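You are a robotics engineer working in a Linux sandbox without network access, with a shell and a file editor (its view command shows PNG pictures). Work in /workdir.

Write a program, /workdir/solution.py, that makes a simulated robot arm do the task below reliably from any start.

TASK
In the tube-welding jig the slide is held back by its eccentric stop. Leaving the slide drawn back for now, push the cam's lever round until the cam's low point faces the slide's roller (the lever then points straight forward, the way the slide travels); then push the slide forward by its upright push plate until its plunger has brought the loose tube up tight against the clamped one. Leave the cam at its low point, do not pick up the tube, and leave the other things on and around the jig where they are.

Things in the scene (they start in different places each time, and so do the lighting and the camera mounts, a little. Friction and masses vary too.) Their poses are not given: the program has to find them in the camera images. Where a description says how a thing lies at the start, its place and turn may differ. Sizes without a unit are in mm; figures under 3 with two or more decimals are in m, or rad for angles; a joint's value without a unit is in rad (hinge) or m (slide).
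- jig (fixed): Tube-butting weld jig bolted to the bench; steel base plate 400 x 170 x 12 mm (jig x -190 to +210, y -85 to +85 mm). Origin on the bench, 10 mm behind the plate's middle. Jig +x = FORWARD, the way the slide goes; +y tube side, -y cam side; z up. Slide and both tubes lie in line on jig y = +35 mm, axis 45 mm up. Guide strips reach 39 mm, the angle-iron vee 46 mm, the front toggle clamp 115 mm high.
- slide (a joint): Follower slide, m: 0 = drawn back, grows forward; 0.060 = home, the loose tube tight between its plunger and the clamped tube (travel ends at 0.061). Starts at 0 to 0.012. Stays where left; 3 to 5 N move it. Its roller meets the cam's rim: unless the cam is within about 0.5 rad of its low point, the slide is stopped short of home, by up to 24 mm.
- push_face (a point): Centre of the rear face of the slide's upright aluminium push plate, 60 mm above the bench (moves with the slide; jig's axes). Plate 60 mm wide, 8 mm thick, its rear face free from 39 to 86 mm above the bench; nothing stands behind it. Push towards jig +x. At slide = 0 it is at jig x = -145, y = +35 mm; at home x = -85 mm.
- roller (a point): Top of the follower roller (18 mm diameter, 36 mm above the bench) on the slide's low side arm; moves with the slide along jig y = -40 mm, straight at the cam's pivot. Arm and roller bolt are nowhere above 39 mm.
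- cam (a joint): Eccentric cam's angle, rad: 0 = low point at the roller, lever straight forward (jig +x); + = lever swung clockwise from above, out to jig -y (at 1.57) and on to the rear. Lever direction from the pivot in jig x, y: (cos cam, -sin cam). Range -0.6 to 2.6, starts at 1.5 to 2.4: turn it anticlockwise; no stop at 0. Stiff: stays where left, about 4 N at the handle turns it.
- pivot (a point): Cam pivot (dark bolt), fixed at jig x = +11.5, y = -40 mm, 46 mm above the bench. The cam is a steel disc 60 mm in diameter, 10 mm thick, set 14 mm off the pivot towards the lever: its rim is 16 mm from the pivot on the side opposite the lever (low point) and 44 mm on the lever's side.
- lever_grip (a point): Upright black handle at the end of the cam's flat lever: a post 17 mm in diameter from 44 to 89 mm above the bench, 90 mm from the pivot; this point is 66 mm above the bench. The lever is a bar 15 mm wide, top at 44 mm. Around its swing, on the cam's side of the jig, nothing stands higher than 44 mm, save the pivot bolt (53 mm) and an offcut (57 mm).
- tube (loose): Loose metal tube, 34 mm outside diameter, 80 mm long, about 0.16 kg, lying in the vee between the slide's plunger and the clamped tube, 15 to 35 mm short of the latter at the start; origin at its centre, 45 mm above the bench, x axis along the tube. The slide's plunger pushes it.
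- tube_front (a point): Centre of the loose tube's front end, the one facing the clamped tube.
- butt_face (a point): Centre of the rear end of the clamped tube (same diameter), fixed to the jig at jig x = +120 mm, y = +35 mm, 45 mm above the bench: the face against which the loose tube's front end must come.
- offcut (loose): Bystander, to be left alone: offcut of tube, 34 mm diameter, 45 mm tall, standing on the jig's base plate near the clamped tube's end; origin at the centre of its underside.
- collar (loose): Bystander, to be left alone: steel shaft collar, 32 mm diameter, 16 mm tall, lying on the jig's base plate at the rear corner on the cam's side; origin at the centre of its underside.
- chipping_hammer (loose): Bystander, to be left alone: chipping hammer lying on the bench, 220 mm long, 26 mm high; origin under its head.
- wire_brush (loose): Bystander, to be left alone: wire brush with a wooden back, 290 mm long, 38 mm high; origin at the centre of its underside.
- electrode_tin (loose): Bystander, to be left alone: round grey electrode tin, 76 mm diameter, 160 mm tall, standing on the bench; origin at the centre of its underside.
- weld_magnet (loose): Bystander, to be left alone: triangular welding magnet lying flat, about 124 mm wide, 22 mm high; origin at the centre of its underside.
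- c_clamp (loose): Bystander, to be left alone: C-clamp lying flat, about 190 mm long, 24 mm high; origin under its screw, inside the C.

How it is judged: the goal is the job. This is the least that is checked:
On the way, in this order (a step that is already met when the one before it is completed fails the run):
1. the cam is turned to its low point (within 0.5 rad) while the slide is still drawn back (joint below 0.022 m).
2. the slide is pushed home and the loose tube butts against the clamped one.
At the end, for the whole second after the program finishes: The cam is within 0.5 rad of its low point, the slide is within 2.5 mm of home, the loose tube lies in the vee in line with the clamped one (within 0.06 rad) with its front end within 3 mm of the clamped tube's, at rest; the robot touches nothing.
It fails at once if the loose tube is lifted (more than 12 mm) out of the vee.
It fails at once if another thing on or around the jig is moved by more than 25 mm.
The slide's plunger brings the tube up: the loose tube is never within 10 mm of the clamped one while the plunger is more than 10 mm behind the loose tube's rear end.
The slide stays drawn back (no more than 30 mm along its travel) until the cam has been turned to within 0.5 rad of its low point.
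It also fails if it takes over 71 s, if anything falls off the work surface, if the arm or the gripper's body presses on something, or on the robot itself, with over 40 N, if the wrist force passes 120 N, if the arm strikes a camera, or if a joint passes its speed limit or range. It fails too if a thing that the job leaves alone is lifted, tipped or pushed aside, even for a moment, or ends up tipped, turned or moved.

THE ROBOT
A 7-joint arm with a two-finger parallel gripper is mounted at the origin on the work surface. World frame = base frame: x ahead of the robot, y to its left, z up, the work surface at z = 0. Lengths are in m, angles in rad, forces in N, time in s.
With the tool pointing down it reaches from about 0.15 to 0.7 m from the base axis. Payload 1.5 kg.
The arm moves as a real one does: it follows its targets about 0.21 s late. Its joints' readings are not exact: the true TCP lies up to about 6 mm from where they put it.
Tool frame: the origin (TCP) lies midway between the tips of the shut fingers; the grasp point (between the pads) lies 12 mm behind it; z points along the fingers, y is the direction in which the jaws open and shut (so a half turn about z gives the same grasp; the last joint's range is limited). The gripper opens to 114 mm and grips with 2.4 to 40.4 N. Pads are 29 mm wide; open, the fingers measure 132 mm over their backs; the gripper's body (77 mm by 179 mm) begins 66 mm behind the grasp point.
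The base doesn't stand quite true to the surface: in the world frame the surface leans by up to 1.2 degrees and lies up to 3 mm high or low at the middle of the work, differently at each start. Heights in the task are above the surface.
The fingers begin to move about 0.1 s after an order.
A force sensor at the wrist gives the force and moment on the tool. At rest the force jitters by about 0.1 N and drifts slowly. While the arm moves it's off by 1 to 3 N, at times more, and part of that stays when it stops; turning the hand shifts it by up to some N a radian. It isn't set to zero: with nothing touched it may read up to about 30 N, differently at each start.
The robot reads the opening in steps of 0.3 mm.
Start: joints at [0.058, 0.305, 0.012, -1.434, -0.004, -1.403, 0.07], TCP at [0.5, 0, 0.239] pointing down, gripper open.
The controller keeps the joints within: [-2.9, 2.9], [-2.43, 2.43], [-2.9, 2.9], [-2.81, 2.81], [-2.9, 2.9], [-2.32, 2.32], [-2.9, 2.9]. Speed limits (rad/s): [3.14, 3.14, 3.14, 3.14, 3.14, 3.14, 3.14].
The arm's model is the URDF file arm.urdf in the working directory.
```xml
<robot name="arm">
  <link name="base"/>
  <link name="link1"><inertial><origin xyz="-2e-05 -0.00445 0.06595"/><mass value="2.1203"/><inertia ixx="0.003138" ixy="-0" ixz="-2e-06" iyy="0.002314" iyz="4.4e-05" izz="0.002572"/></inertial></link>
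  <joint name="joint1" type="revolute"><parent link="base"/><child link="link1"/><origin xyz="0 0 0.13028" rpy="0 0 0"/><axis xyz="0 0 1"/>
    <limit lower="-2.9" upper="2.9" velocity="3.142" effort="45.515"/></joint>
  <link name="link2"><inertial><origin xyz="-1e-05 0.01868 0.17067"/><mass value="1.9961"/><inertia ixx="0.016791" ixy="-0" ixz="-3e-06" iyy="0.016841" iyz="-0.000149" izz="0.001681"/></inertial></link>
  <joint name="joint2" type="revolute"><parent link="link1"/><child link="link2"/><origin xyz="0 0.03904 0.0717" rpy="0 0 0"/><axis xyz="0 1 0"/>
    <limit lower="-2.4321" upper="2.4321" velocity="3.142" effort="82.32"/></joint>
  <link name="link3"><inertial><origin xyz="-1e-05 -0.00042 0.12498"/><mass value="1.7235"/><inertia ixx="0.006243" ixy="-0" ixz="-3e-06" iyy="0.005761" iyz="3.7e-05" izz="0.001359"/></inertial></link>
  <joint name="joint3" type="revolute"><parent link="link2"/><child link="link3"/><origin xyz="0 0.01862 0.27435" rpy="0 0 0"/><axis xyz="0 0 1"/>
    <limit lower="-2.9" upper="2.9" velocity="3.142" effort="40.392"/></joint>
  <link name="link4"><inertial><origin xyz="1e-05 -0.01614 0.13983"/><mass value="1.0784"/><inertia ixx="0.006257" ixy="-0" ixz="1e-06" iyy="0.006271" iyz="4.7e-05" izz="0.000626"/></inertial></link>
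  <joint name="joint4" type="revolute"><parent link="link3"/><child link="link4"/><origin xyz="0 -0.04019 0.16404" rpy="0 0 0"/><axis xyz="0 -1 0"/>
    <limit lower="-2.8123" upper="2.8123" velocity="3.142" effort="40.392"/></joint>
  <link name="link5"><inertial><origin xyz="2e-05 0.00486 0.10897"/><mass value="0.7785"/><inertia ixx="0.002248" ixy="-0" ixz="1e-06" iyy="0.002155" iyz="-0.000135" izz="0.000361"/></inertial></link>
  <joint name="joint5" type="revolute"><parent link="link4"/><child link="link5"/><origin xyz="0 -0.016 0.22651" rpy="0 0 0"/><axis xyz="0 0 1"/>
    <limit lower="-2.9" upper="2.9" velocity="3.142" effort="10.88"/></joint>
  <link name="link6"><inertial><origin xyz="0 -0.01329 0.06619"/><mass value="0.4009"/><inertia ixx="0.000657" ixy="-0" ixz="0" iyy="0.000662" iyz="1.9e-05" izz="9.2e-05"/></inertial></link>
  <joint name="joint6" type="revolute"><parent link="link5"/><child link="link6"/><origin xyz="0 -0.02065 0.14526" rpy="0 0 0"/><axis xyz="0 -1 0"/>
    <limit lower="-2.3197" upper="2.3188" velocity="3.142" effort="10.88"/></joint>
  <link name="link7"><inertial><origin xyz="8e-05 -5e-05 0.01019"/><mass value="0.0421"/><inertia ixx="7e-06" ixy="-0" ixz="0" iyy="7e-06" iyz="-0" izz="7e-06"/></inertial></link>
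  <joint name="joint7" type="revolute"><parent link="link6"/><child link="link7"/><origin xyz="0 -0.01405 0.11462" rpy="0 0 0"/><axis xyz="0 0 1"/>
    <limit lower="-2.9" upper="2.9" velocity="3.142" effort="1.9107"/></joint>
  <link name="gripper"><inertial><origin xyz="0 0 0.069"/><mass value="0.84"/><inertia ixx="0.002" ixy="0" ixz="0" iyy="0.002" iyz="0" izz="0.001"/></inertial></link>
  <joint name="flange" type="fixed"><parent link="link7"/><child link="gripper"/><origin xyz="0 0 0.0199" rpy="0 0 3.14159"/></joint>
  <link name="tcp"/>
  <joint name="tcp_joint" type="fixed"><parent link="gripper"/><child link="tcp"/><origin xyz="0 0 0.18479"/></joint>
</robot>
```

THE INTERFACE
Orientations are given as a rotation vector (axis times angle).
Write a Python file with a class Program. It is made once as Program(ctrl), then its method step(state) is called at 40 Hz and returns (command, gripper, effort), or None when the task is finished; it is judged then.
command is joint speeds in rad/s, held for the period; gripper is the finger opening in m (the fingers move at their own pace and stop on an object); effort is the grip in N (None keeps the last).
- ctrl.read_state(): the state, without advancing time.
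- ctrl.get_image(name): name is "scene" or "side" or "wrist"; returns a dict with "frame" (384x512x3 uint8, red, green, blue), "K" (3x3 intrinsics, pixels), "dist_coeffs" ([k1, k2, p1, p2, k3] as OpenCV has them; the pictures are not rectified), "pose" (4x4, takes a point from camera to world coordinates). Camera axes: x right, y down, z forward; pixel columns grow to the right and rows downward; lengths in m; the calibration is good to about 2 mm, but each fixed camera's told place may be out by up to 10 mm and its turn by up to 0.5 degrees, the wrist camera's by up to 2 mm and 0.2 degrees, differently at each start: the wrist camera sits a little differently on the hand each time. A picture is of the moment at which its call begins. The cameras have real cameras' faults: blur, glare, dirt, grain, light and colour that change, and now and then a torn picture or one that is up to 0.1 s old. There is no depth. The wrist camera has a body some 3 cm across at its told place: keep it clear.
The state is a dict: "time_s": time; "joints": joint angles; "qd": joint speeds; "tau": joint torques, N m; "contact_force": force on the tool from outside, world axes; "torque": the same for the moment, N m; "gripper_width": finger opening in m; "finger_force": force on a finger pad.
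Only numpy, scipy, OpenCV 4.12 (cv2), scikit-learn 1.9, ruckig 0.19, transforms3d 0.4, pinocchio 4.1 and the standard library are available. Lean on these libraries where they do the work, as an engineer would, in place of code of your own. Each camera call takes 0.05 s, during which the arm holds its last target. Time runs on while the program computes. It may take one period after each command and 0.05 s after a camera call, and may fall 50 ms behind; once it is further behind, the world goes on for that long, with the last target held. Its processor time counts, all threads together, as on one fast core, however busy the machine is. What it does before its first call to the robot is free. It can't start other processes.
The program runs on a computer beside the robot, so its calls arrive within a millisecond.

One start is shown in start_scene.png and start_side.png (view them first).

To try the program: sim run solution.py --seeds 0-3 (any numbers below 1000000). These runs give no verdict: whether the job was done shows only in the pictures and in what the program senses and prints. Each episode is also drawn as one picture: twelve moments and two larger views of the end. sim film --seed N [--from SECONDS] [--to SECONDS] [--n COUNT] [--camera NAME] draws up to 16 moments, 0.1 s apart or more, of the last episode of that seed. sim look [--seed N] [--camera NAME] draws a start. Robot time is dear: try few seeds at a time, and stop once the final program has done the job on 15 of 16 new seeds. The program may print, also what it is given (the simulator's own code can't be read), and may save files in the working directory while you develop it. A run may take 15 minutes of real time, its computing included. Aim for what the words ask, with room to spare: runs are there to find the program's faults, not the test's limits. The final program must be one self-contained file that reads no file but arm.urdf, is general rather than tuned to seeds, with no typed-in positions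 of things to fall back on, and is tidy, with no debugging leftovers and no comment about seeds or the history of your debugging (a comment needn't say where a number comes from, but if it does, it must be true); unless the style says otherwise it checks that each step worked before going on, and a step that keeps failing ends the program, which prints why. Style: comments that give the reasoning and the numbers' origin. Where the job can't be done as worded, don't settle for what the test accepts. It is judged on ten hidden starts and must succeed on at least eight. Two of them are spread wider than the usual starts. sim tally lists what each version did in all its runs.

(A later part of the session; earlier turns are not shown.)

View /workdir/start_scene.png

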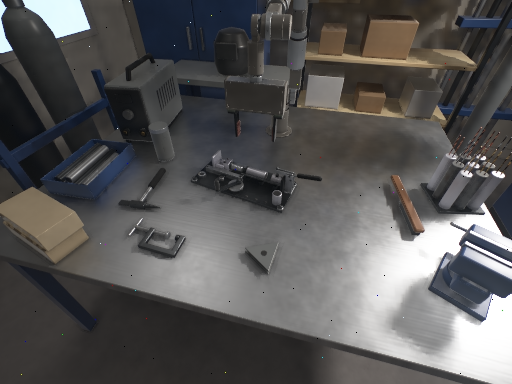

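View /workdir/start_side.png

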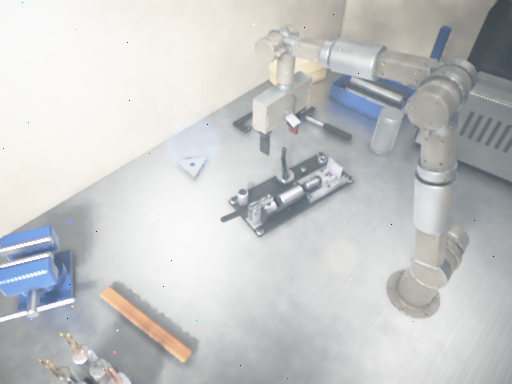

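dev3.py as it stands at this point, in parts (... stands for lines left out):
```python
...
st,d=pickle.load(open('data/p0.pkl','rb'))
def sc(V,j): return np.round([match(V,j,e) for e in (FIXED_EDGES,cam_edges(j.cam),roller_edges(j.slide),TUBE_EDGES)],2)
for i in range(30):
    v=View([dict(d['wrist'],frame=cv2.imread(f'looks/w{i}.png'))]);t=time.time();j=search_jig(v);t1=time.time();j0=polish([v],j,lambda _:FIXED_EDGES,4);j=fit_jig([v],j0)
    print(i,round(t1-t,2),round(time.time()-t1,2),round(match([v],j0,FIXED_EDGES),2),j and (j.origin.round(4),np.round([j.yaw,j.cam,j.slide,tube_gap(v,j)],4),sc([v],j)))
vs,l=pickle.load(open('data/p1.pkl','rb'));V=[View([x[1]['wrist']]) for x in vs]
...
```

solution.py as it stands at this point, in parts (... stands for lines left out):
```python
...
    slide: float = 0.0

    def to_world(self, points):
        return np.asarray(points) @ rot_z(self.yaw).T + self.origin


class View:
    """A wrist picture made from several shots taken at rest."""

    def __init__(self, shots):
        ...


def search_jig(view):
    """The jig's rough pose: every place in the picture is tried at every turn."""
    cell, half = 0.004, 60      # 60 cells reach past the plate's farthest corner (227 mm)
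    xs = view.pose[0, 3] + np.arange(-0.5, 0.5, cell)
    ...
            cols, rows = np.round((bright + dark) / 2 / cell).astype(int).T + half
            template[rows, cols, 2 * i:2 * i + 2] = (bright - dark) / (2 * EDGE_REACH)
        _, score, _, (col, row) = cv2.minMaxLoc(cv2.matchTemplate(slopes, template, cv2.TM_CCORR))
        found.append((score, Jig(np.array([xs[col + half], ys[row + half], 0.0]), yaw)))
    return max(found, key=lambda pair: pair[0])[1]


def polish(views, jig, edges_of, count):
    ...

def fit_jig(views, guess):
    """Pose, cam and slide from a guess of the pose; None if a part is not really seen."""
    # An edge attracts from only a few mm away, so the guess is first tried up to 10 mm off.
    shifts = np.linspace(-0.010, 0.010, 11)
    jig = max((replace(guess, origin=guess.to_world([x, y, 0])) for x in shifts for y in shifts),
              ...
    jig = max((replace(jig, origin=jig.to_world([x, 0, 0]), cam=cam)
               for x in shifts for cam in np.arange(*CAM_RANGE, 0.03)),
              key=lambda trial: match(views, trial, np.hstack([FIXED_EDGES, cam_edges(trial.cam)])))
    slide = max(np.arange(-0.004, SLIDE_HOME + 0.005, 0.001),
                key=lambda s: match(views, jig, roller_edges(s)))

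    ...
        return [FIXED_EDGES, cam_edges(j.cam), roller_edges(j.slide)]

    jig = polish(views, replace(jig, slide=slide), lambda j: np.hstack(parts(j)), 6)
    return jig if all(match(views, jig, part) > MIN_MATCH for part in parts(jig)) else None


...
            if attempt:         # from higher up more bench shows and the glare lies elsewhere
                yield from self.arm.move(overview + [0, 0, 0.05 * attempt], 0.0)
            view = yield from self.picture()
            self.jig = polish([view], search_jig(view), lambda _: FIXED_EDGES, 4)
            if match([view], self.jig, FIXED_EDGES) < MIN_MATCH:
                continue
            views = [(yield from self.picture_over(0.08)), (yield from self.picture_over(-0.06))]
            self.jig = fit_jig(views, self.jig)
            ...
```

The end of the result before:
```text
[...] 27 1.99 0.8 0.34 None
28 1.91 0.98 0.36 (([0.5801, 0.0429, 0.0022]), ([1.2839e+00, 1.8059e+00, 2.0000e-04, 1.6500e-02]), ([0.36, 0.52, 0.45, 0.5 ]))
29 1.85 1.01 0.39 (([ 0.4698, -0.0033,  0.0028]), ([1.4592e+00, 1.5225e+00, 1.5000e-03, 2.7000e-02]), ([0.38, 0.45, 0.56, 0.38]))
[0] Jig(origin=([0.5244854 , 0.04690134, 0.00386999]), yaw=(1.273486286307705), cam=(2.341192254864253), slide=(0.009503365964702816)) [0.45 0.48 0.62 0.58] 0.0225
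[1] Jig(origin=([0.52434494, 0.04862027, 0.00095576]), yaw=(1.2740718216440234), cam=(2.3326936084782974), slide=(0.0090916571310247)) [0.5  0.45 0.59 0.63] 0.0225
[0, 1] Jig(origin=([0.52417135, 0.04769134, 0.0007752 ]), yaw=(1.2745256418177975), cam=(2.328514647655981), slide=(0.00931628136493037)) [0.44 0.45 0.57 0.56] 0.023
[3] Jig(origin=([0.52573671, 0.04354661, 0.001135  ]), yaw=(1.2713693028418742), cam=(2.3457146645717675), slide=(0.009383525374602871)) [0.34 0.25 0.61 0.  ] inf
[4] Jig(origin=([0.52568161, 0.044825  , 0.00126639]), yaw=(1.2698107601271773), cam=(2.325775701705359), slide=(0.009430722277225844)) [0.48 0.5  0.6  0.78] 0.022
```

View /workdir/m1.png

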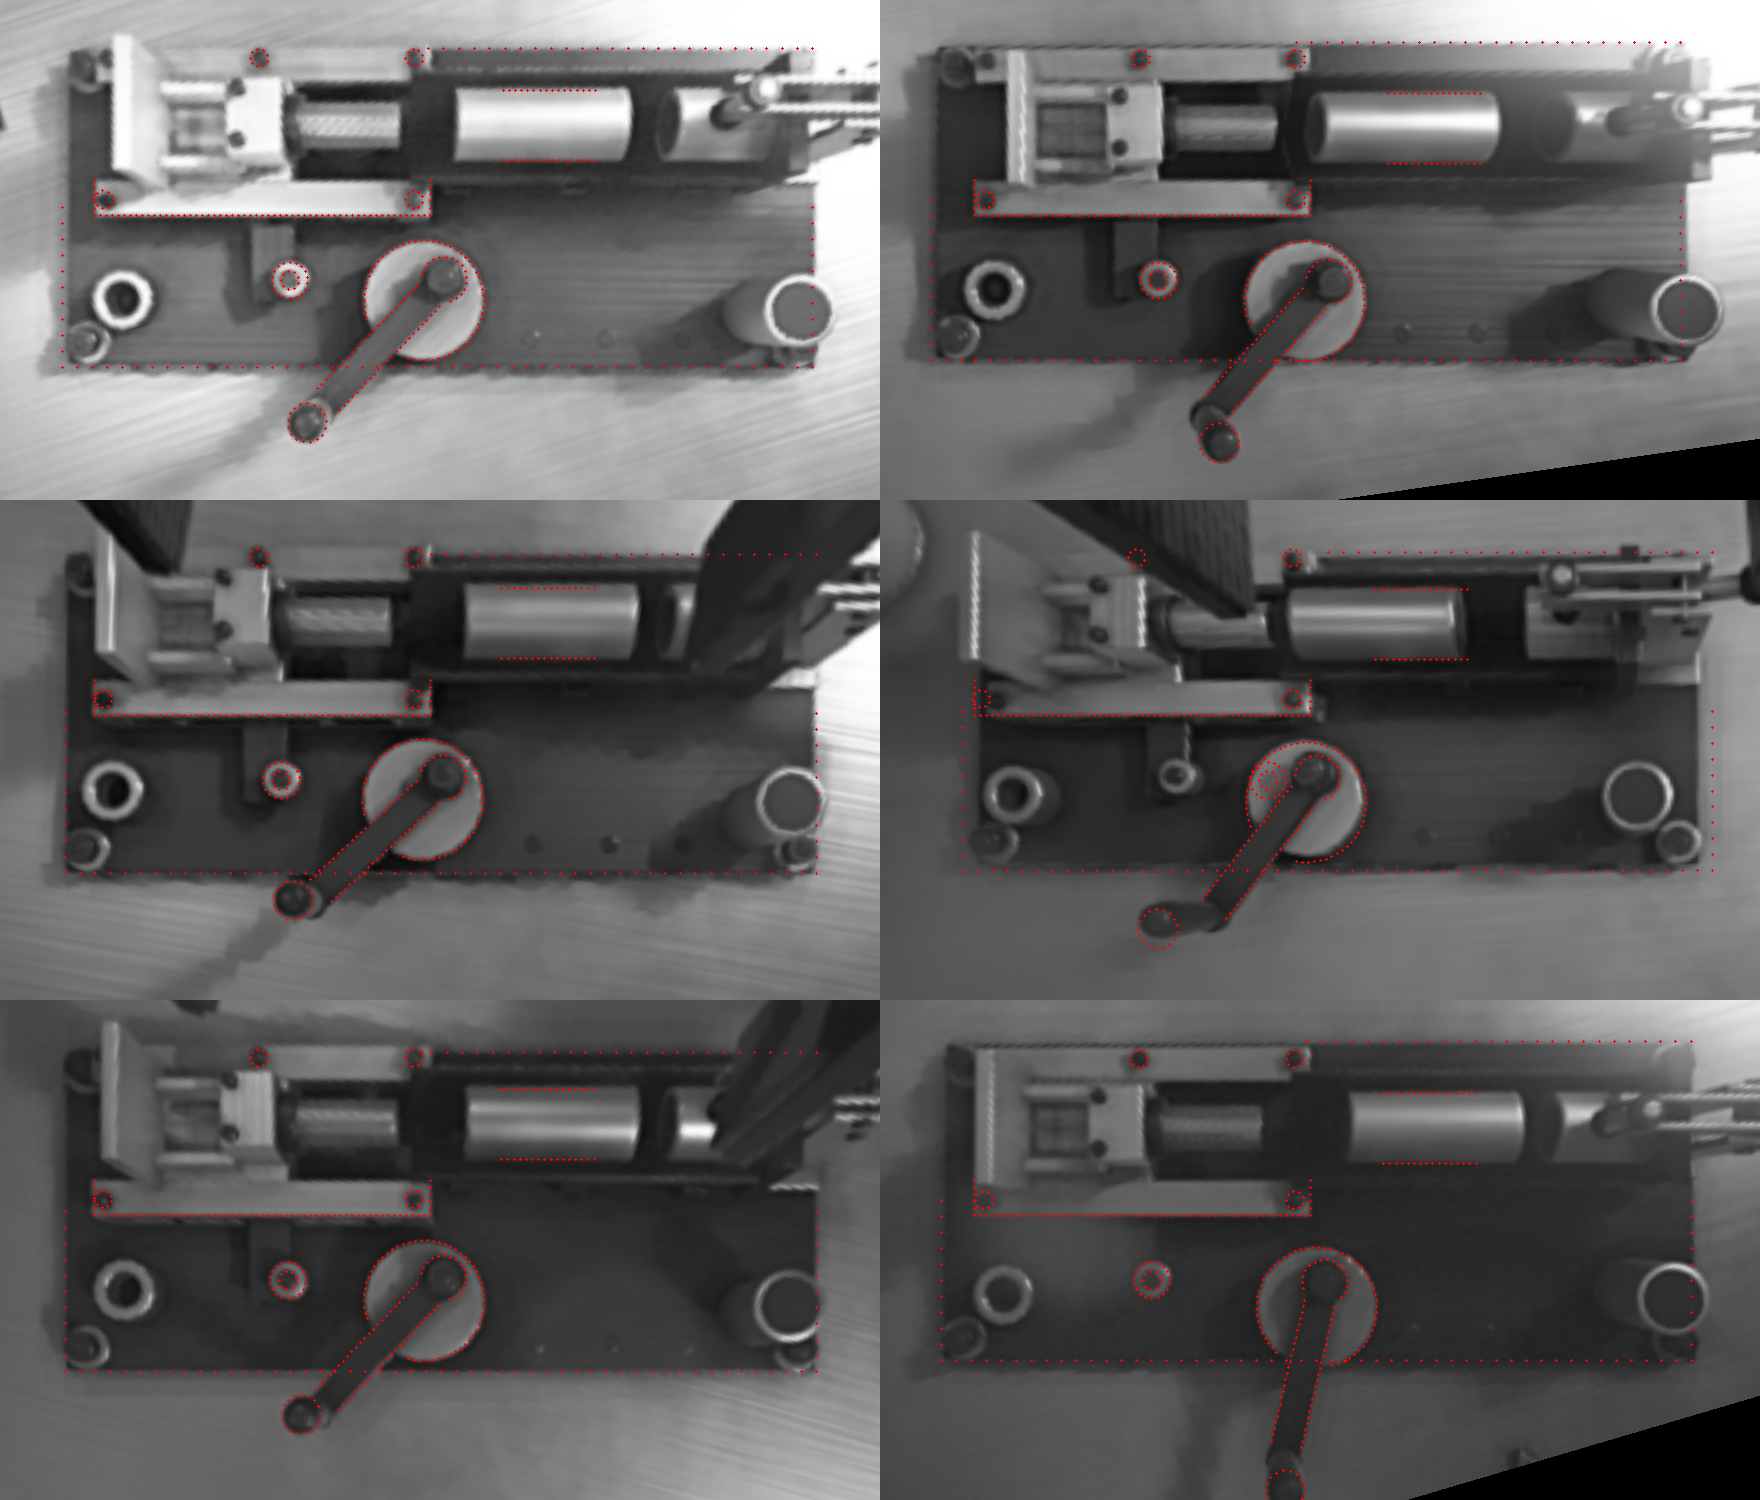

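```bash
cd /workdir; cat > edlib.py <<'E'
s=open('solution.py').read()
def rep(a,b):
    global s
    assert s.count(a)==1,a
    s=s.replace(a,b);open('solution.py','w').write(s)
def between(a,b,new):
    global s
    i=s.index(a);j=s.index(b,i);s=s[:i]+new+s[j:];open('solution.py','w').write(s)
E
cat > ed2.py <<'E'
from edlib import *
between('    # An edge attracts','    slide = max(','''    def best(trials, edges_of):
        return max(trials, key=lambda trial: match(views, trial, edges_of(trial)))

    def fixed(_):
        return FIXED_EDGES

    def parts(j):
        return [FIXED_EDGES, cam_edges(j.cam), roller_edges(j.slide)]

    # An edge attracts from only a few mm away, so the guess is tried up to 10 mm off, and
    # at three heights that span the bench's and the arm's errors.
    shifts = np.linspace(-0.010, 0.010, 9)
    starts = [best((guess.shifted(x, y, z) for x in shifts for y in shifts), fixed)
              for z in (-0.008, 0.0, 0.008)]
    jig = best((polish(views, start, fixed, 4) for start in starts), fixed)
    # Few fixed edges run across the jig, so its place lengthwise is sought again with the
    # cam.  Both joints are sought over their whole ranges: a check must not assume success.
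    starts = [best((replace(jig.shifted(x, 0, 0), cam=cam) for cam in np.arange(*CAM_RANGE, 0.03)),
                   lambda j: cam_edges(j.cam)) for x in shifts]
    jig = best(starts, lambda j: np.hstack(parts(j)[:2]))
    jig = best((replace(jig, slide=slide) for slide in np.arange(-0.004, SLIDE_HOME + 0.005, 0.001)),
               lambda j: roller_edges(j.slide))
    jig = polish(views, jig, lambda j: np.hstack(parts(j)), 6)
''')
between('    slide = max(','    return jig if all','')
rep('''.T + self.origin
''','''.T + self.origin

    def shifted(self, x, y, z):
        return replace(self, origin=self.to_world([x, y, z]))
''')
rep('''            self.jig = polish([view], search_jig(view), lambda _: FIXED_EDGES, 4)
            if match([view], self.jig, FIXED_EDGES) < MIN_MATCH:
''','''            self.jig = search_jig(view)
            if self.jig is None:
''')
rep('''    return max(found, key=lambda pair: pair[0])[1]
''','''    score, jig = max(found, key=lambda pair: pair[0])
    return jig if score > MIN_MATCH else None
''')
rep('''        found.append((score, Jig(''','''        score /= np.sum(template ** 2)          # the number of voting cells
        found.append((score, Jig(''')
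rep("rough pose: every place in the picture is tried at every turn.","rough pose, or None: every place in the picture is tried at every turn.")
E
python ed2.py
cat > logtail.py <<'E'

import pickle as _pk
_Base=Program;_fit=fit_jig;_fits=[]
def fit_jig(views,guess):
    j=_fit(views,guess);_fits.append(([v.__dict__ for v in views],guess.__dict__,j and j.__dict__))
    if j: print('   fit',j.origin.round(4),np.round([match(views,j,e) for e in (FIXED_EDGES,cam_edges(j.cam),roller_edges(j.slide),TUBE_EDGES)],2))
    else: print('   fit failed')
    return j
class Program(_Base):
    log=[]
    def step(s,st):
        r=super().step(st);a=s.arm
        if a.q is not None: s.log.append(np.r_[st['time_s'],a.position,a.heading,a.tcp(st['joints']).translation,st['contact_force'],st['joints'],st['gripper_width']])
        if r is None:
            n='data/r_%d.pkl'%(abs(s.log[0][8])*1e5);_pk.dump((np.array(s.log),_fits),open(n,'wb'));print('   ',n)
        return r
E
sed -i 's/fit_jig(\[v\],j0)/fit_jig([v],j)/' dev3.py; python dev3.py | sed 's/array//g;s/np.float64//g' | cut -c1-150 | sed -n '1,30p'; cat solution.py logtail.py > dev_run.py; sim run dev_run.py --seeds 0
```

```text
0 1.91 0.86 0.42 (([0.5251, 0.047 , 0.0039]), ([1.2758, 2.3399, 0.0093, 0.0225]), ([0.41, 0.43, 0.54, 0.53]))
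1 1.96 0.62 0.36 (([0.5387, 0.0244, 0.0018]), ([1.9823, 1.9007, 0.0032, 0.0195]), ([0.35, 0.51, 0.45, 0.42]))
2 2.61 0.72 0.45 (([ 0.5722, -0.0802, -0.0062]), ([1.3262, 2.1624, 0.007 , 0.03  ]), ([0.45, 0.47, 0.51, 0.63]))
3 1.94 0.79 0.45 (([ 0.5021,  0.0106, -0.0019]), ([1.6956e+00, 1.9078e+00, 6.0000e-04, 2.5000e-02]), ([0.45, 0.49, 0.5 , 0.48]))
4 1.84 0.8 0.47 (([ 0.5413, -0.078 ,  0.0019]), ([1.3265, 1.8434, 0.0064, 0.018 ]), ([0.46, 0.5 , 0.48, 0.64]))
5 1.86 0.77 0.4 (([ 0.4998, -0.0658, -0.0042]), ([1.4759e+00, 1.8857e+00, 7.0000e-04, 2.6500e-02]), ([0.4 , 0.43, 0.48, 0.43]))
6 1.91 0.81 0.41 (([0.4838, 0.0323, 0.0037]), ([1.5439, 2.0789, 0.0115, 0.021 ]), ([0.41, 0.47, 0.53, 0.35]))
7 1.8 1.29 0.46 (([0.5855, 0.125 , 0.008 ]), ([1.4277, 2.3062, 0.0035, 0.034 ]), ([0.45, 0.46, 0.55, 0.52]))
8 2.59 1.03 0.5 (([0.5036, 0.0846, 0.002 ]), ([1.8496, 1.8561, 0.0108, 0.0255]), ([0.5 , 0.54, 0.57, 0.57]))
9 1.94 0.74 0.4 (([ 0.4936, -0.0199, -0.0008]), ([1.8463, 2.333 , 0.0083, 0.018 ]), ([0.4 , 0.46, 0.54, 0.33]))
10 2.09 0.75 0.46 (([ 0.5619, -0.0697, -0.0012]), ([1.373 , 1.6277, 0.006 , 0.02  ]), ([0.46, 0.49, 0.48, 0.69]))
11 2.05 1.5 0.52 (([ 0.6169,  0.0436, -0.0031]), ([1.2814e+00, 2.3408e+00, 1.9000e-03, 3.2500e-02]), ([0.52, 0.49, 0.57, 0.69]))
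12 2.59 0.62 0.49 (([ 5.778e-01,  8.750e-02, -1.000e-04]), ([1.3987, 1.7116, 0.0043, 0.021 ]), ([0.49, 0.53, 0.57, 0.59]))
13 1.88 0.73 0.43 (([0.4779, 0.0824, 0.0022]), ([1.4550e+00, 2.3624e+00, 1.0000e-03, 2.2500e-02]), ([0.43, 0.42, 0.6 , 0.36]))
14 2.0 0.75 0.36 (([ 0.4983, -0.1304, -0.0049]), ([1.9026, 2.023 , 0.0063, 0.019 ]), ([0.36, 0.37, 0.42, 0.23]))
15 1.71 0.6 0.47 (([ 0.5172, -0.0596, -0.0066]), ([1.2944, 1.6537, 0.0062, 0.0205]), ([0.47, 0.49, 0.56, 0.59]))
16 1.88 0.58 0.49 (([5.495e-01, 4.810e-02, 3.000e-04]), ([1.5246, 1.5216, 0.0072, 0.017 ]), ([0.49, 0.58, 0.55, 0.53]))
17 1.94 0.8 0.41 (([ 0.5265, -0.0368, -0.0015]), ([1.536 , 1.8651, 0.0023, 0.0255]), ([0.39, 0.5 , 0.51, 0.45]))
18 1.83 0.53 0.48 (([0.5831, 0.0823, 0.0026]), ([1.3183, 2.0224, 0.0116, 0.0215]), ([0.48, 0.45, 0.54, 0.61]))
19 1.44 0.82 0.47 (([ 0.5905,  0.0582, -0.0008]), ([1.3005, 2.1605, 0.0037, 0.019 ]), ([0.47, 0.49, 0.54, 0.59]))
20 2.6 1.08 0.48 (([0.5137, 0.0258, 0.0023]), ([1.6536, 1.5653, 0.0048, 0.0325]), ([0.48, 0.55, 0.55, 0.54]))
21 2.63 0.58 0.52 (([ 0.5835, -0.0073,  0.0015]), ([1.3301, 2.3824, 0.0073, 0.026 ]), ([0.52, 0.44, 0.55, 0.69]))
22 1.87 1.04 0.37 (([ 0.4715, -0.0126, -0.0023]), ([1.7535, 2.396 , 0.005 , 0.018 ]), ([0.37, 0.37, 0.56, 0.36]))
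23 1.81 0.94 0.44 (([ 0.526 , -0.0693,  0.0055]), ([1.345 , 2.2803, 0.007 , 0.0295]), ([0.43, 0.44, 0.54, 0.55]))
24 1.66 0.98 0.47 (([ 0.5337, -0.0904, -0.0062]), ([1.6381, 2.0294, 0.0061, 0.018 ]), ([0.47, 0.5 , 0.49, 0.46]))
25 1.82 0.73 0.46 (([ 0.5384, -0.1809, -0.001 ]), ([ 1.5405e+00,  1.7107e+00, -1.2000e-03,  1.4500e-02]), ([0.46, 0.36, 0.48, 0.54]))
26 1.41 0.74 0.36 (([ 0.4891,  0.0143, -0.0006]), ([1.794 , 2.0018, 0.01  , 0.0235]), ([0.36, 0.47, 0.46, 0.38]))
27 1.78 0.49 0.34 (([ 0.4768, -0.1266, -0.0074]), ([1.5079, 2.2201, 0.0097, 0.0345]), ([0.34, 0.38, 0.46, 0.33]))
28 1.65 0.47 0.36 (([0.5801, 0.0429, 0.0023]), ([1.2841e+00, 1.8057e+00, 3.0000e-04, 1.6500e-02]), ([0.36, 0.52, 0.45, 0.51]))
29 1.49 0.52 0.39 (([ 0.4698, -0.0032,  0.0029]), ([1.4589e+00, 1.5224e+00, 1.5000e-03, 2.7000e-02]), ([0.38, 0.45, 0.56, 0.38]))
seed 0: ran (51.19 s, 2.74 s of it while the program computed)
  peaks (forces smoothed over 0.04 s; joint_speed as a share of its limit): {'wrist_N': 14.15, 'joint_speed': 0.59}
  printed:
       fit [0.5243 0.0474 0.0015] [0.47 0.44 0.54 0.62]
    Jig at [0.5243 0.0474 0.0015], yaw 1.274; cam 2.331 rad, slide 9.3 mm.
       fit [0.5242 0.0481 0.002 ] [0.53 0.38 0.63 0.63]
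    At 17.4 s: cam 0.153 rad, slide 9.0 mm, gap 22.5 mm.
       fit [0.5241 0.0479 0.002 ] [0.49 0.4  0.61 0.55]
    At 26.0 s: cam -0.080 rad, slide 9.1 mm, gap 23.0 mm.
       fit [0.524  0.0477 0.0011] [0.51 0.41 0.63 0.6 ]
    At 34.7 s: cam 0.013 rad, slide 9.1 mm, gap 23.0 mm.
       fit [0.5241 0.0482 0.    ] [0.53 0.34 0.57 0.64]
    At 49.4 s: cam 0.010 rad, slide 59.0 mm, gap 0.0 mm.
    Done: cam at its low point, slide home, tubes butted.
        data/r_396453.pkl
seed 0 drawn, picture: /workdir/pics/film_3_0.png
1 run
```

View /workdir/pics/film_3_0.png

```bash
cd /workdir; cat > lg.py <<'E'
import pickle,sys,numpy as np
from solution import *
np.set_printoptions(precision=1,suppress=True,linewidth=200)
l,f=pickle.load(open(sys.argv[1],'rb'));j=Jig(**f[0][2]);R=rot_z(j.yaw)
for r in l[::int(sys.argv[4])]:
    if float(sys.argv[2])<r[0]<float(sys.argv[3]): print('%.2f'%r[0],(r[1:4]-j.origin)@R*1e3,'%.2f'%(j.yaw-r[4]),(r[5:8]-j.origin)@R*1e3,r[8:11]@R,'%.1f'%(r[-1]*1e3))
E
python lg.py data/r_396453.pkl 7 25 8;python lg.py data/r_396453.pkl 38 47 6
```

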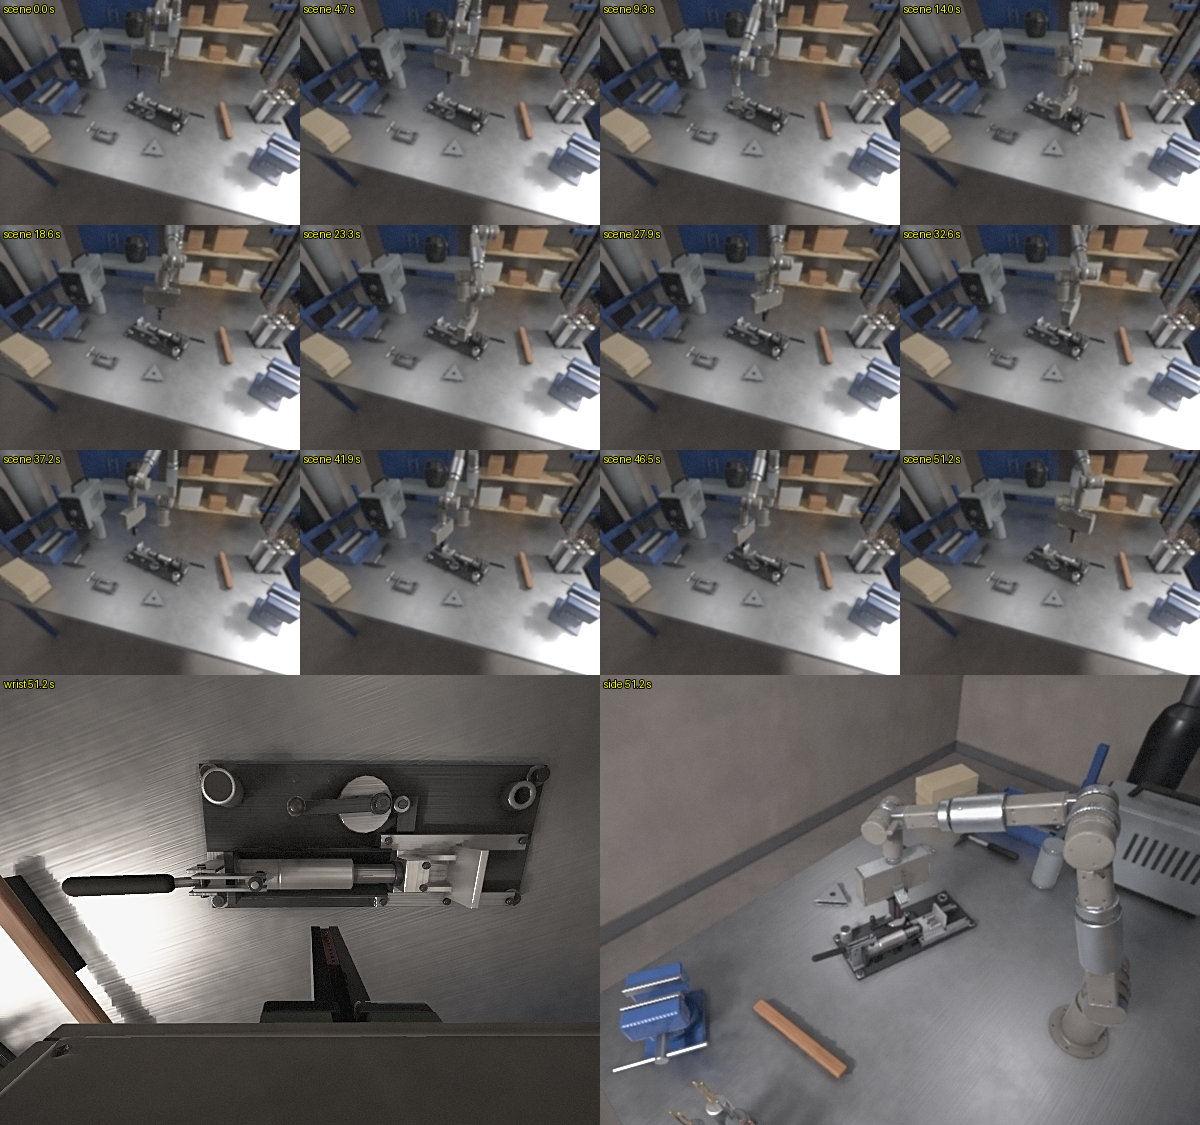

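```text
7.09 [-72.3 -77.2 136.1] 2.53 [-76.  -78.3 142.5] [  5.3  -6.8 -12.7] 0.5
7.29 [-72.3 -77.2 124.3] 2.53 [-75.6 -80.3 139.7] [  5.2  -6.8 -12.7] 0.5
7.49 [-72.3 -77.2 107.7] 2.53 [-75.5 -80.5 128.3] [  5.5  -7.  -12.2] 0.5
7.69 [-72.3 -77.2  89.9] 2.53 [-75.9 -79.9 112. ] [  5.4  -6.8 -12.5] 0.5
7.89 [-72.3 -77.2  74.2] 2.53 [-75.9 -79.7  94.4] [  5.6  -7.3 -12.5] 0.5
8.09 [-72.3 -77.2  64. ] 2.53 [-75.9 -79.7  78.7] [  5.5  -6.9 -12.6] 0.5
8.29 [-72.3 -77.2  62. ] 2.53 [-75.8 -79.6  68.1] [  5.3  -7.2 -13. ] 0.5
8.49 [-72.3 -77.2  62. ] 2.53 [-75.8 -79.7  64.7] [  5.2  -7.1 -12.7] 0.5
8.69 [-72.  -77.9  62. ] 2.52 [-75.8 -79.7  64.1] [  5.2  -7.  -12.6] 0.5
8.89 [-70.9 -80.2  62. ] 2.50 [-75.9 -79.5  63.2] [  5.1  -7.  -12.6] 0.5
9.09 [-69.  -83.9  62. ] 2.45 [-76.  -80.2  62.8] [  4.9  -6.5 -12.6] 0.5
9.29 [-66.1 -88.8  62. ] 2.39 [-74.  -86.2  63.6] [  5.5  -7.2 -13. ] 0.5
9.49 [-62.2 -94.6  62. ] 2.31 [-70.7 -90.8  63.8] [  5.7  -6.4 -12.7] 0.5
9.69 [ -56.9 -101.    62. ] 2.22 [-67.  -96.   63.8] [  5.8  -7.1 -12.9] 0.5
9.89 [ -50.3 -107.7   62. ] 2.12 [-66.3 -97.8  63.4] [  4.9  -1.2 -10.9] 0.5
10.09 [ -42.4 -114.2   62. ] 2.01 [ -60.9 -104.6   63.3] [  5.1  -1.9 -10.9] 0.5
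10.29 [ -33.  -120.2   62. ] 1.89 [ -54.1 -111.5   63.3] [  4.6  -1.6 -11. ] 0.5
10.49 [ -22.4 -125.2   62. ] 1.76 [ -46.  -118.    63.3] [  4.4  -1.6 -11.4] 0.5
10.69 [ -10.7 -129.    62. ] 1.62 [ -37.5 -123.8   63.4] [  4.8  -1.2 -10.8] 0.5
10.89 [   1.7 -131.2   62. ] 1.49 [ -27.4 -128.8   63.6] [  4.4  -1.3 -11.8] 0.5
11.09 [  14.6 -131.6   62. ] 1.35 [ -18.7 -132.3   63.7] [  3.5  -0.8 -12.5] 0.5
11.29 [  27.5 -130.3   62. ] 1.20 [  -6.6 -135.1   63.9] [  3.6  -1.6 -13.4] 0.5
11.49 [  39.9 -127.2   62. ] 1.06 [   5.8 -136.4   64. ] [  4.2  -2.8 -15.1] 0.5
11.69 [  51.7 -122.4   62. ] 0.93 [  19.2 -136.    64.2] [  3.6  -3.2 -13.7] 0.5
11.89 [  62.4 -116.3   62. ] 0.79 [  32.  -133.6   64.4] [  4.5  -5.9 -15.9] 0.5
12.09 [  71.8 -109.1   62. ] 0.66 [  44.3 -129.7   64.5] [  5.5  -4.8 -14.3] 0.5
12.29 [  79.7 -101.2   62. ] 0.54 [  55.2 -124.6   64.4] [  5.7  -4.2 -10.5] 0.5
12.49 [ 86.2 -93.1  62. ] 0.43 [  65.9 -117.7   64.6] [  6.8  -4.3 -10.2] 0.5
12.69 [ 91.3 -85.1  62. ] 0.32 [  75.7 -109.2   64.7] [  6.5  -4.1 -10.2] 0.5
12.89 [ 95.1 -77.6  62. ] 0.23 [  82.8 -101.3   64.8] [  7.3  -4.  -10.5] 0.5
13.09 [ 97.8 -70.9  62. ] 0.15 [ 88.8 -92.9  64.8] [ 7.8 -3.7 -9.9] 0.5
13.29 [ 99.6 -65.3  62. ] 0.09 [ 93.2 -85.2  64.8] [  7.3  -3.1 -10.1] 0.5
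13.49 [100.7 -61.1  62. ] 0.04 [ 96.4 -78.2  64.9] [ 6.5 -1.6 -9.4] 0.5
13.69 [101.3 -58.4  62. ] 0.01 [ 98.2 -73.6  64.9] [ 6.8 -2.  -9.2] 0.5
13.89 [101.5 -57.5  62. ] 0.00 [ 99.3 -70.5  64.9] [ 6.6 -1.7 -9.2] 0.5
14.09 [101.5 -57.5  62. ] 0.00 [ 99.7 -69.2  64.9] [ 6.5 -1.5 -9.1] 0.5
14.29 [101.5 -57.5  62. ] 0.00 [ 99.8 -68.9  64.8] [ 6.6 -1.5 -9.1] 0.5
14.49 [101.3 -58.4  62. ] 0.01 [ 99.7 -68.9  64.8] [ 6.5 -1.6 -9. ] 0.5
14.69 [100.2 -63.3  62. ] 0.06 [ 99.7 -68.9  64.8] [ 6.2 -1.5 -9.4] 0.5
14.89 [ 99.3 -66.4  62. ] 0.10 [ 99.3 -68.3  64.9] [  6.8  -1.1 -13.2] 0.5
15.09 [ 99.3 -66.4  87.3] 0.10 [ 96.1 -67.9  65.2] [  5.8   1.  -14.1] 0.5
15.29 [ 99.3 -66.4 128.8] 0.10 [ 92.1 -67.2  82.1] [  4.8   3.1 -13.5] 0.5
15.49 [ 98.5 -65.4 140.3] 0.11 [ 92.6 -68.8 118.9] [  4.3   2.9 -11.8] 0.5
15.69 [ 89.9 -54.6 143.2] 0.23 [ 94.1 -66.9 136.7] [  4.4   2.5 -13.5] 0.5
15.89 [ 74.3 -34.9 148.6] 0.46 [ 88.1 -58.8 144.8] [  5.6   1.9 -13.1] 0.5
16.09 [ 54.5 -10.1 155.3] 0.74 [ 73.8 -40.8 150.5] [  6.7   1.3 -12.7] 0.5
16.29 [ 33.9  15.9 162.3] 1.04 [ 55.  -17.3 157.5] [  6.5   0.1 -12.8] 0.5
16.49 [ 15.3  39.3 168.7] 1.30 [ 34.8   8.  164.8] [  8.1  -0.3 -12.8] 0.5
16.69 [  1.9  56.2 173.2] 1.50 [ 16.3  31.4 171.4] [  8.5  -0.6 -12.8] 0.5
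16.89 [ -3.2  62.6 175. ] 1.57 [  2.1  49.7 176.2] [  8.2  -3.5 -12.6] 0.5
17.09 [ -3.2  62.6 175. ] 1.57 [ -4.6  58.4 178.3] [  8.2  -3.2 -12.3] 0.5
17.29 [ -3.2  62.6 175. ] 1.57 [ -5.5  59.1 177.5] [  8.   -3.3 -12.9] 0.5
18.00 [ -1.5  59.8 174.3] 1.55 [ -6.   59.8 176.9] [  8.3  -3.3 -12.8] 0.5
18.20 [ 10.8  40.  169.7] 1.39 [ -6.   60.  176.7] [  6.8  -1.4 -13.1] 0.5
18.40 [ 30.7   8.  162.3] 1.13 [  4.3  41.8 173.3] [  8.5  -2.  -12.5] 0.5
18.60 [ 53.3 -28.4 153.8] 0.83 [ 22.5  12.  166.9] [  8.5   0.2 -12.9] 0.5
18.80 [ 73.7 -61.4 146.1] 0.56 [ 44.7 -24.4 158.9] [  8.6   0.8 -12.2] 0.5
19.00 [ 87.2 -83.1 141. ] 0.39 [ 65.1 -57.6 151.2] [  5.9   1.3 -13. ] 0.5
19.20 [ 89.9 -87.5 140. ] 0.35 [ 78.9 -80.1 145.5] [  6.1   2.  -12.3] 0.5
19.40 [ 89.9 -87.5 140. ] 0.35 [ 83.8 -88.  143.6] [  5.5   2.1 -13.2] 0.5
19.60 [ 89.9 -87.5 136.1] 0.35 [ 85.8 -89.8 142.7] [  6.1   1.9 -12.7] 0.5
19.80 [ 89.9 -87.5 124.3] 0.35 [ 87.4 -91.6 140. ] [  6.    2.5 -12.4] 0.5
20.00 [ 89.9 -87.5 107.7] 0.35 [ 87.4 -91.2 128.4] [  6.    2.  -12.7] 0.5
20.20 [ 89.9 -87.5  89.9] 0.35 [ 87.1 -90.7 112. ] [  5.6   2.1 -12.4] 0.5
20.40 [ 89.9 -87.5  74.2] 0.35 [ 87.1 -90.4  94.5] [  5.8   2.2 -12.5] 0.5
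20.60 [ 89.9 -87.5  64. ] 0.35 [ 87.1 -90.4  78.8] [  5.9   1.7 -12.8] 0.5
20.80 [ 89.9 -87.5  62. ] 0.35 [ 87.2 -90.4  68.2] [  5.6   2.2 -12.7] 0.5
21.00 [ 89.9 -87.5  62. ] 0.35 [ 87.1 -90.5  64.8] [  5.7   2.4 -12.7] 0.5
21.20 [ 91.  -85.6  62. ] 0.33 [ 87.2 -90.5  64.3] [  5.9   2.2 -12.5] 0.5
21.40 [ 94.2 -79.6  62. ] 0.25 [ 87.  -88.8  62.4] [  6.1   2.1 -12.6] 0.5
21.60 [ 97.9 -70.7  62. ] 0.15 [ 89.8 -82.7  59.9] [  5.6   2.  -12.7] 0.5
21.80 [100.8 -60.8  62. ] 0.04 [ 93.4 -74.5  59.9] [  5.1   2.4 -12.7] 0.5
22.00 [102.5 -51.6  62. ] -0.07 [ 95.9 -68.   60.2] [  5.1  -1.1 -14.7] 0.5
22.20 [103.  -45.3  62. ] -0.13 [ 97.8 -60.5  60.4] [  5.4  -1.6 -15.3] 0.5
22.40 [103.1 -43.6  62. ] -0.15 [ 98.9 -53.1  60.5] [  5.9  -1.1 -16.2] 0.5
22.60 [103.1 -43.6  62. ] -0.15 [ 99.1 -48.4  61.8] [  4.6  -0.6 -16.4] 0.5
22.80 [103.1 -43.6  62. ] -0.15 [ 98.7 -48.3  63.5] [  4.2  -1.  -16.7] 0.5
23.00 [103.  -45.6  62. ] -0.13 [ 98.7 -47.8  63.9] [  3.6  -1.  -16.3] 0.5
23.20 [102.6 -50.8  62. ] -0.07 [ 98.5 -47.1  64.5] [  3.4   0.4 -15.8] 0.5
23.40 [102.3 -52.7  64. ] -0.05 [103.3 -49.4  66.9] [  3.4   2.8 -12.5] 0.5
23.60 [102.3 -52.7  98.2] -0.05 [100.5 -53.4  68.7] [  3.6   2.6 -12.7] 0.5
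23.80 [102.3 -52.7 135.7] -0.05 [ 99.5 -54.4  92.5] [  4.7   2.3 -13.2] 0.5
24.00 [100.5 -50.8 140.6] -0.03 [ 99.7 -55.6 126.2] [  3.6   3.  -12.1] 0.5
24.20 [ 91.3 -40.8 143.6] 0.12 [ 97.7 -54.1 139.8] [  4.1   2.9 -12.5] 0.5
24.40 [ 76.3 -24.4 148.6] 0.35 [ 89.6 -46.  145.8] [  4.8   2.8 -13. ] 0.5
24.60 [ 57.8  -4.4 154.7] 0.63 [ 75.7 -31.1 151. ] [  5.7   2.1 -12.1] 0.5
24.80 [ 38.4  16.8 161.1] 0.93 [ 58.  -12.  157.2] [  6.6   2.  -12.7] 0.5
38.04 [-168.4   35.    69.1] 0.00 [-171.8   33.1   88.9] [  4.2   3.1 -12.4] 0.5
38.19 [-168.4   35.    60.7] 0.00 [-171.8   33.    77. ] [  3.9   2.7 -12.3] 0.5
38.34 [-168.4   35.    56.3] 0.00 [-171.8   33.    67.2] [  4.    2.7 -12.3] 0.5
38.49 [-168.4   35.    56. ] 0.00 [-171.8   33.    60.9] [  4.2   2.9 -12.6] 0.5
38.64 [-168.4   35.    56. ] 0.00 [-171.6   32.9   58.6] [  4.3   3.  -12.8] 0.5
38.79 [-168.   35.   56.] 0.00 [-171.6   32.8   58. ] [  4.    2.7 -12.6] 0.5
38.94 [-166.5   35.    56. ] 0.00 [-171.6   32.9   57.8] [  4.4   2.7 -12.9] 0.5
39.09 [-163.7   35.    56. ] 0.00 [-171.1   32.9   57.7] [  4.5   2.9 -12.6] 0.5
39.24 [-160.   35.   56.] 0.00 [-168.7   33.1   57.5] [  4.1   3.2 -12.7] 0.5
39.39 [-155.5   35.    56. ] 0.00 [-165.3   33.5   57.3] [  4.2   2.9 -12.5] 0.5
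39.54 [-150.5   35.    56. ] 0.00 [-161.1   33.8   57. ] [  3.9   2.9 -12.8] 0.5
39.69 [-145.1   35.    56. ] 0.00 [-156.3   34.4   56.8] [  4.1   2.7 -12.7] 0.5
39.84 [-139.5   35.    56. ] 0.00 [-151.8   33.6   57.3] [  2.3   2.6 -13. ] 0.5
39.99 [-133.9   35.    56. ] 0.00 [-151.9   33.7   57.6] [  2.3   2.4 -14.1] 0.5
40.14 [-128.5   35.    56. ] 0.00 [-145.9   33.8   57.6] [  0.6   2.4 -14. ] 0.5
40.29 [-123.5   35.    56. ] 0.00 [-137.4   33.6   57.6] [  1.1   3.3 -13.5] 0.5
40.44 [-119.2   35.    56. ] 0.00 [-130.3   33.6   57.6] [  1.1   3.8 -12.7] 0.5
40.59 [-115.6   35.    56. ] 0.00 [-124.8   33.5   57.7] [  1.2   4.1 -12.3] 0.5
40.74 [-113.1   35.    56. ] 0.00 [-121.1   33.5   57.7] [  0.6   4.8 -11.2] 0.5
40.89 [-111.7   35.    56. ] 0.00 [-117.8   33.5   57.7] [  0.9   5.7 -10.7] 0.5
41.04 [-111.1   35.    56. ] 0.00 [-115.7   33.2   57.6] [  0.9   5.7 -11. ] 0.5
41.19 [-110.4   35.    56. ] 0.00 [-114.4   33.    57.5] [  0.9   5.4 -11.6] 0.5
41.34 [-109.6   35.    56. ] 0.00 [-113.7   32.9   57.5] [  1.    5.4 -11.8] 0.5
41.49 [-108.9   35.    56. ] 0.00 [-112.9   32.9   57.4] [  1.    5.5 -12.1] 0.5
41.64 [-108.1   35.    56. ] 0.00 [-112.1   32.9   57.5] [  0.9   5.7 -12. ] 0.5
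41.79 [-107.4   35.    56. ] 0.00 [-111.3   32.8   57.5] [  1.    5.9 -12.3] 0.5
41.94 [-106.6   35.    56. ] 0.00 [-110.6   32.7   57.5] [  0.8   5.5 -12.5] 0.5
42.09 [-105.9   35.    56. ] 0.00 [-109.9   32.7   57.5] [  0.9   5.6 -12.9] 0.5
42.24 [-105.2   35.    56. ] 0.00 [-109.2   32.7   57.5] [  1.    5.6 -12.8] 0.5
42.39 [-104.4   35.    56. ] 0.00 [-108.4   32.7   57.5] [  0.9   5.9 -12.8] 0.5
42.54 [-103.7   35.    56. ] 0.00 [-107.6   32.4   57.6] [  0.9   5.6 -13.2] 0.5
42.69 [-102.9   35.    56. ] 0.00 [-106.8   32.3   57.6] [  1.1   5.5 -13.2] 0.5
42.84 [-102.2   35.    56. ] 0.00 [-106.1   32.3   57.6] [  1.1   5.2 -13.4] 0.5
42.99 [-101.4   35.    56. ] 0.00 [-105.4   32.4   57.6] [  1.1   5.2 -13.7] 0.5
43.14 [-100.7   35.    56. ] 0.00 [-104.6   32.4   57.6] [  1.1   5.1 -13.9] 0.5
43.29 [-99.9  35.   56. ] 0.00 [-103.9   32.4   57.6] [  0.8   4.9 -13.9] 0.5
43.44 [-99.2  35.   56. ] 0.00 [-103.2   32.4   57.7] [  1.    4.9 -14.3] 0.5
43.59 [-98.4  35.   56. ] 0.00 [-102.4   32.4   57.7] [  1.1   4.9 -14.5] 0.5
43.74 [-97.7  35.   56. ] 0.00 [-101.7   32.4   57.7] [  0.9   4.9 -14.3] 0.5
43.89 [-96.9  35.   56. ] 0.00 [-101.3   32.4   57.7] [  0.3   4.8 -14.4] 0.5
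44.04 [-96.2  35.   56. ] 0.00 [-101.3   32.4   57.7] [ -1.    4.5 -14.2] 0.5
44.19 [-95.4  35.   56. ] 0.00 [-101.3   32.4   57.7] [ -1.5   4.4 -14.2] 0.5
44.34 [-94.7  35.   56. ] 0.00 [-101.3   32.4   57.7] [ -2.2   4.6 -14.2] 0.5
44.49 [-94.  35.  56.] 0.00 [-101.3   32.4   57.7] [ -2.8   4.5 -14. ] 0.5
44.64 [-93.2  35.   56. ] 0.00 [-101.3   32.4   57.7] [ -3.4   4.6 -13.9] 0.5
44.79 [-92.5  35.   56. ] 0.00 [-101.3   32.5   57.8] [ -4.    4.6 -13.9] 0.5
44.94 [-91.7  35.   56. ] 0.00 [-101.3   32.5   57.8] [ -4.5   4.6 -13.7] 0.5
45.09 [-91.  35.  56.] 0.00 [-101.3   32.5   57.8] [ -5.2   4.6 -13.7] 0.5
45.24 [-90.2  35.   56. ] 0.00 [-101.3   32.6   57.7] [ -5.9   4.6 -13.5] 0.5
45.39 [-89.5  35.   56. ] 0.00 [-101.4   32.5   57.8] [ -6.4   4.7 -13.5] 0.5
45.54 [-88.7  35.   56. ] 0.00 [-101.4   32.5   57.8] [ -7.1   4.6 -13.5] 0.5
45.69 [-88.  35.  56.] 0.00 [-101.3   32.6   57.8] [ -7.8   4.8 -13.3] 0.5
45.84 [-87.2  35.   56. ] 0.00 [-101.4   32.6   57.8] [ -8.3   4.8 -13.1] 0.5
45.99 [-86.5  35.   56. ] 0.00 [-101.4   32.6   57.8] [ -8.7   4.9 -13. ] 0.5
46.14 [-85.7  35.   56. ] 0.00 [-101.5   32.6   57.9] [ -9.2   4.9 -12.9] 0.5
46.29 [-87.6  35.   56. ] 0.00 [-101.5   32.6   57.8] [ -9.9   4.8 -12.9] 0.5
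46.44 [-93.5  35.   56. ] 0.00 [-101.4   32.6   57.9] [ -9.7   4.8 -12.8] 0.5
46.59 [-99.9  35.   56. ] 0.00 [-101.5   32.5   57.8] [ -4.7   6.  -10.8] 0.5
46.74 [-103.5   35.    56. ] 0.00 [-101.4   31.9   57.4] [ -0.2   6.8 -11.7] 0.5
46.89 [-103.6   35.    66.2] 0.00 [-101.2   30.1   57.2] [  2.2   3.8 -13.3] 0.5
```

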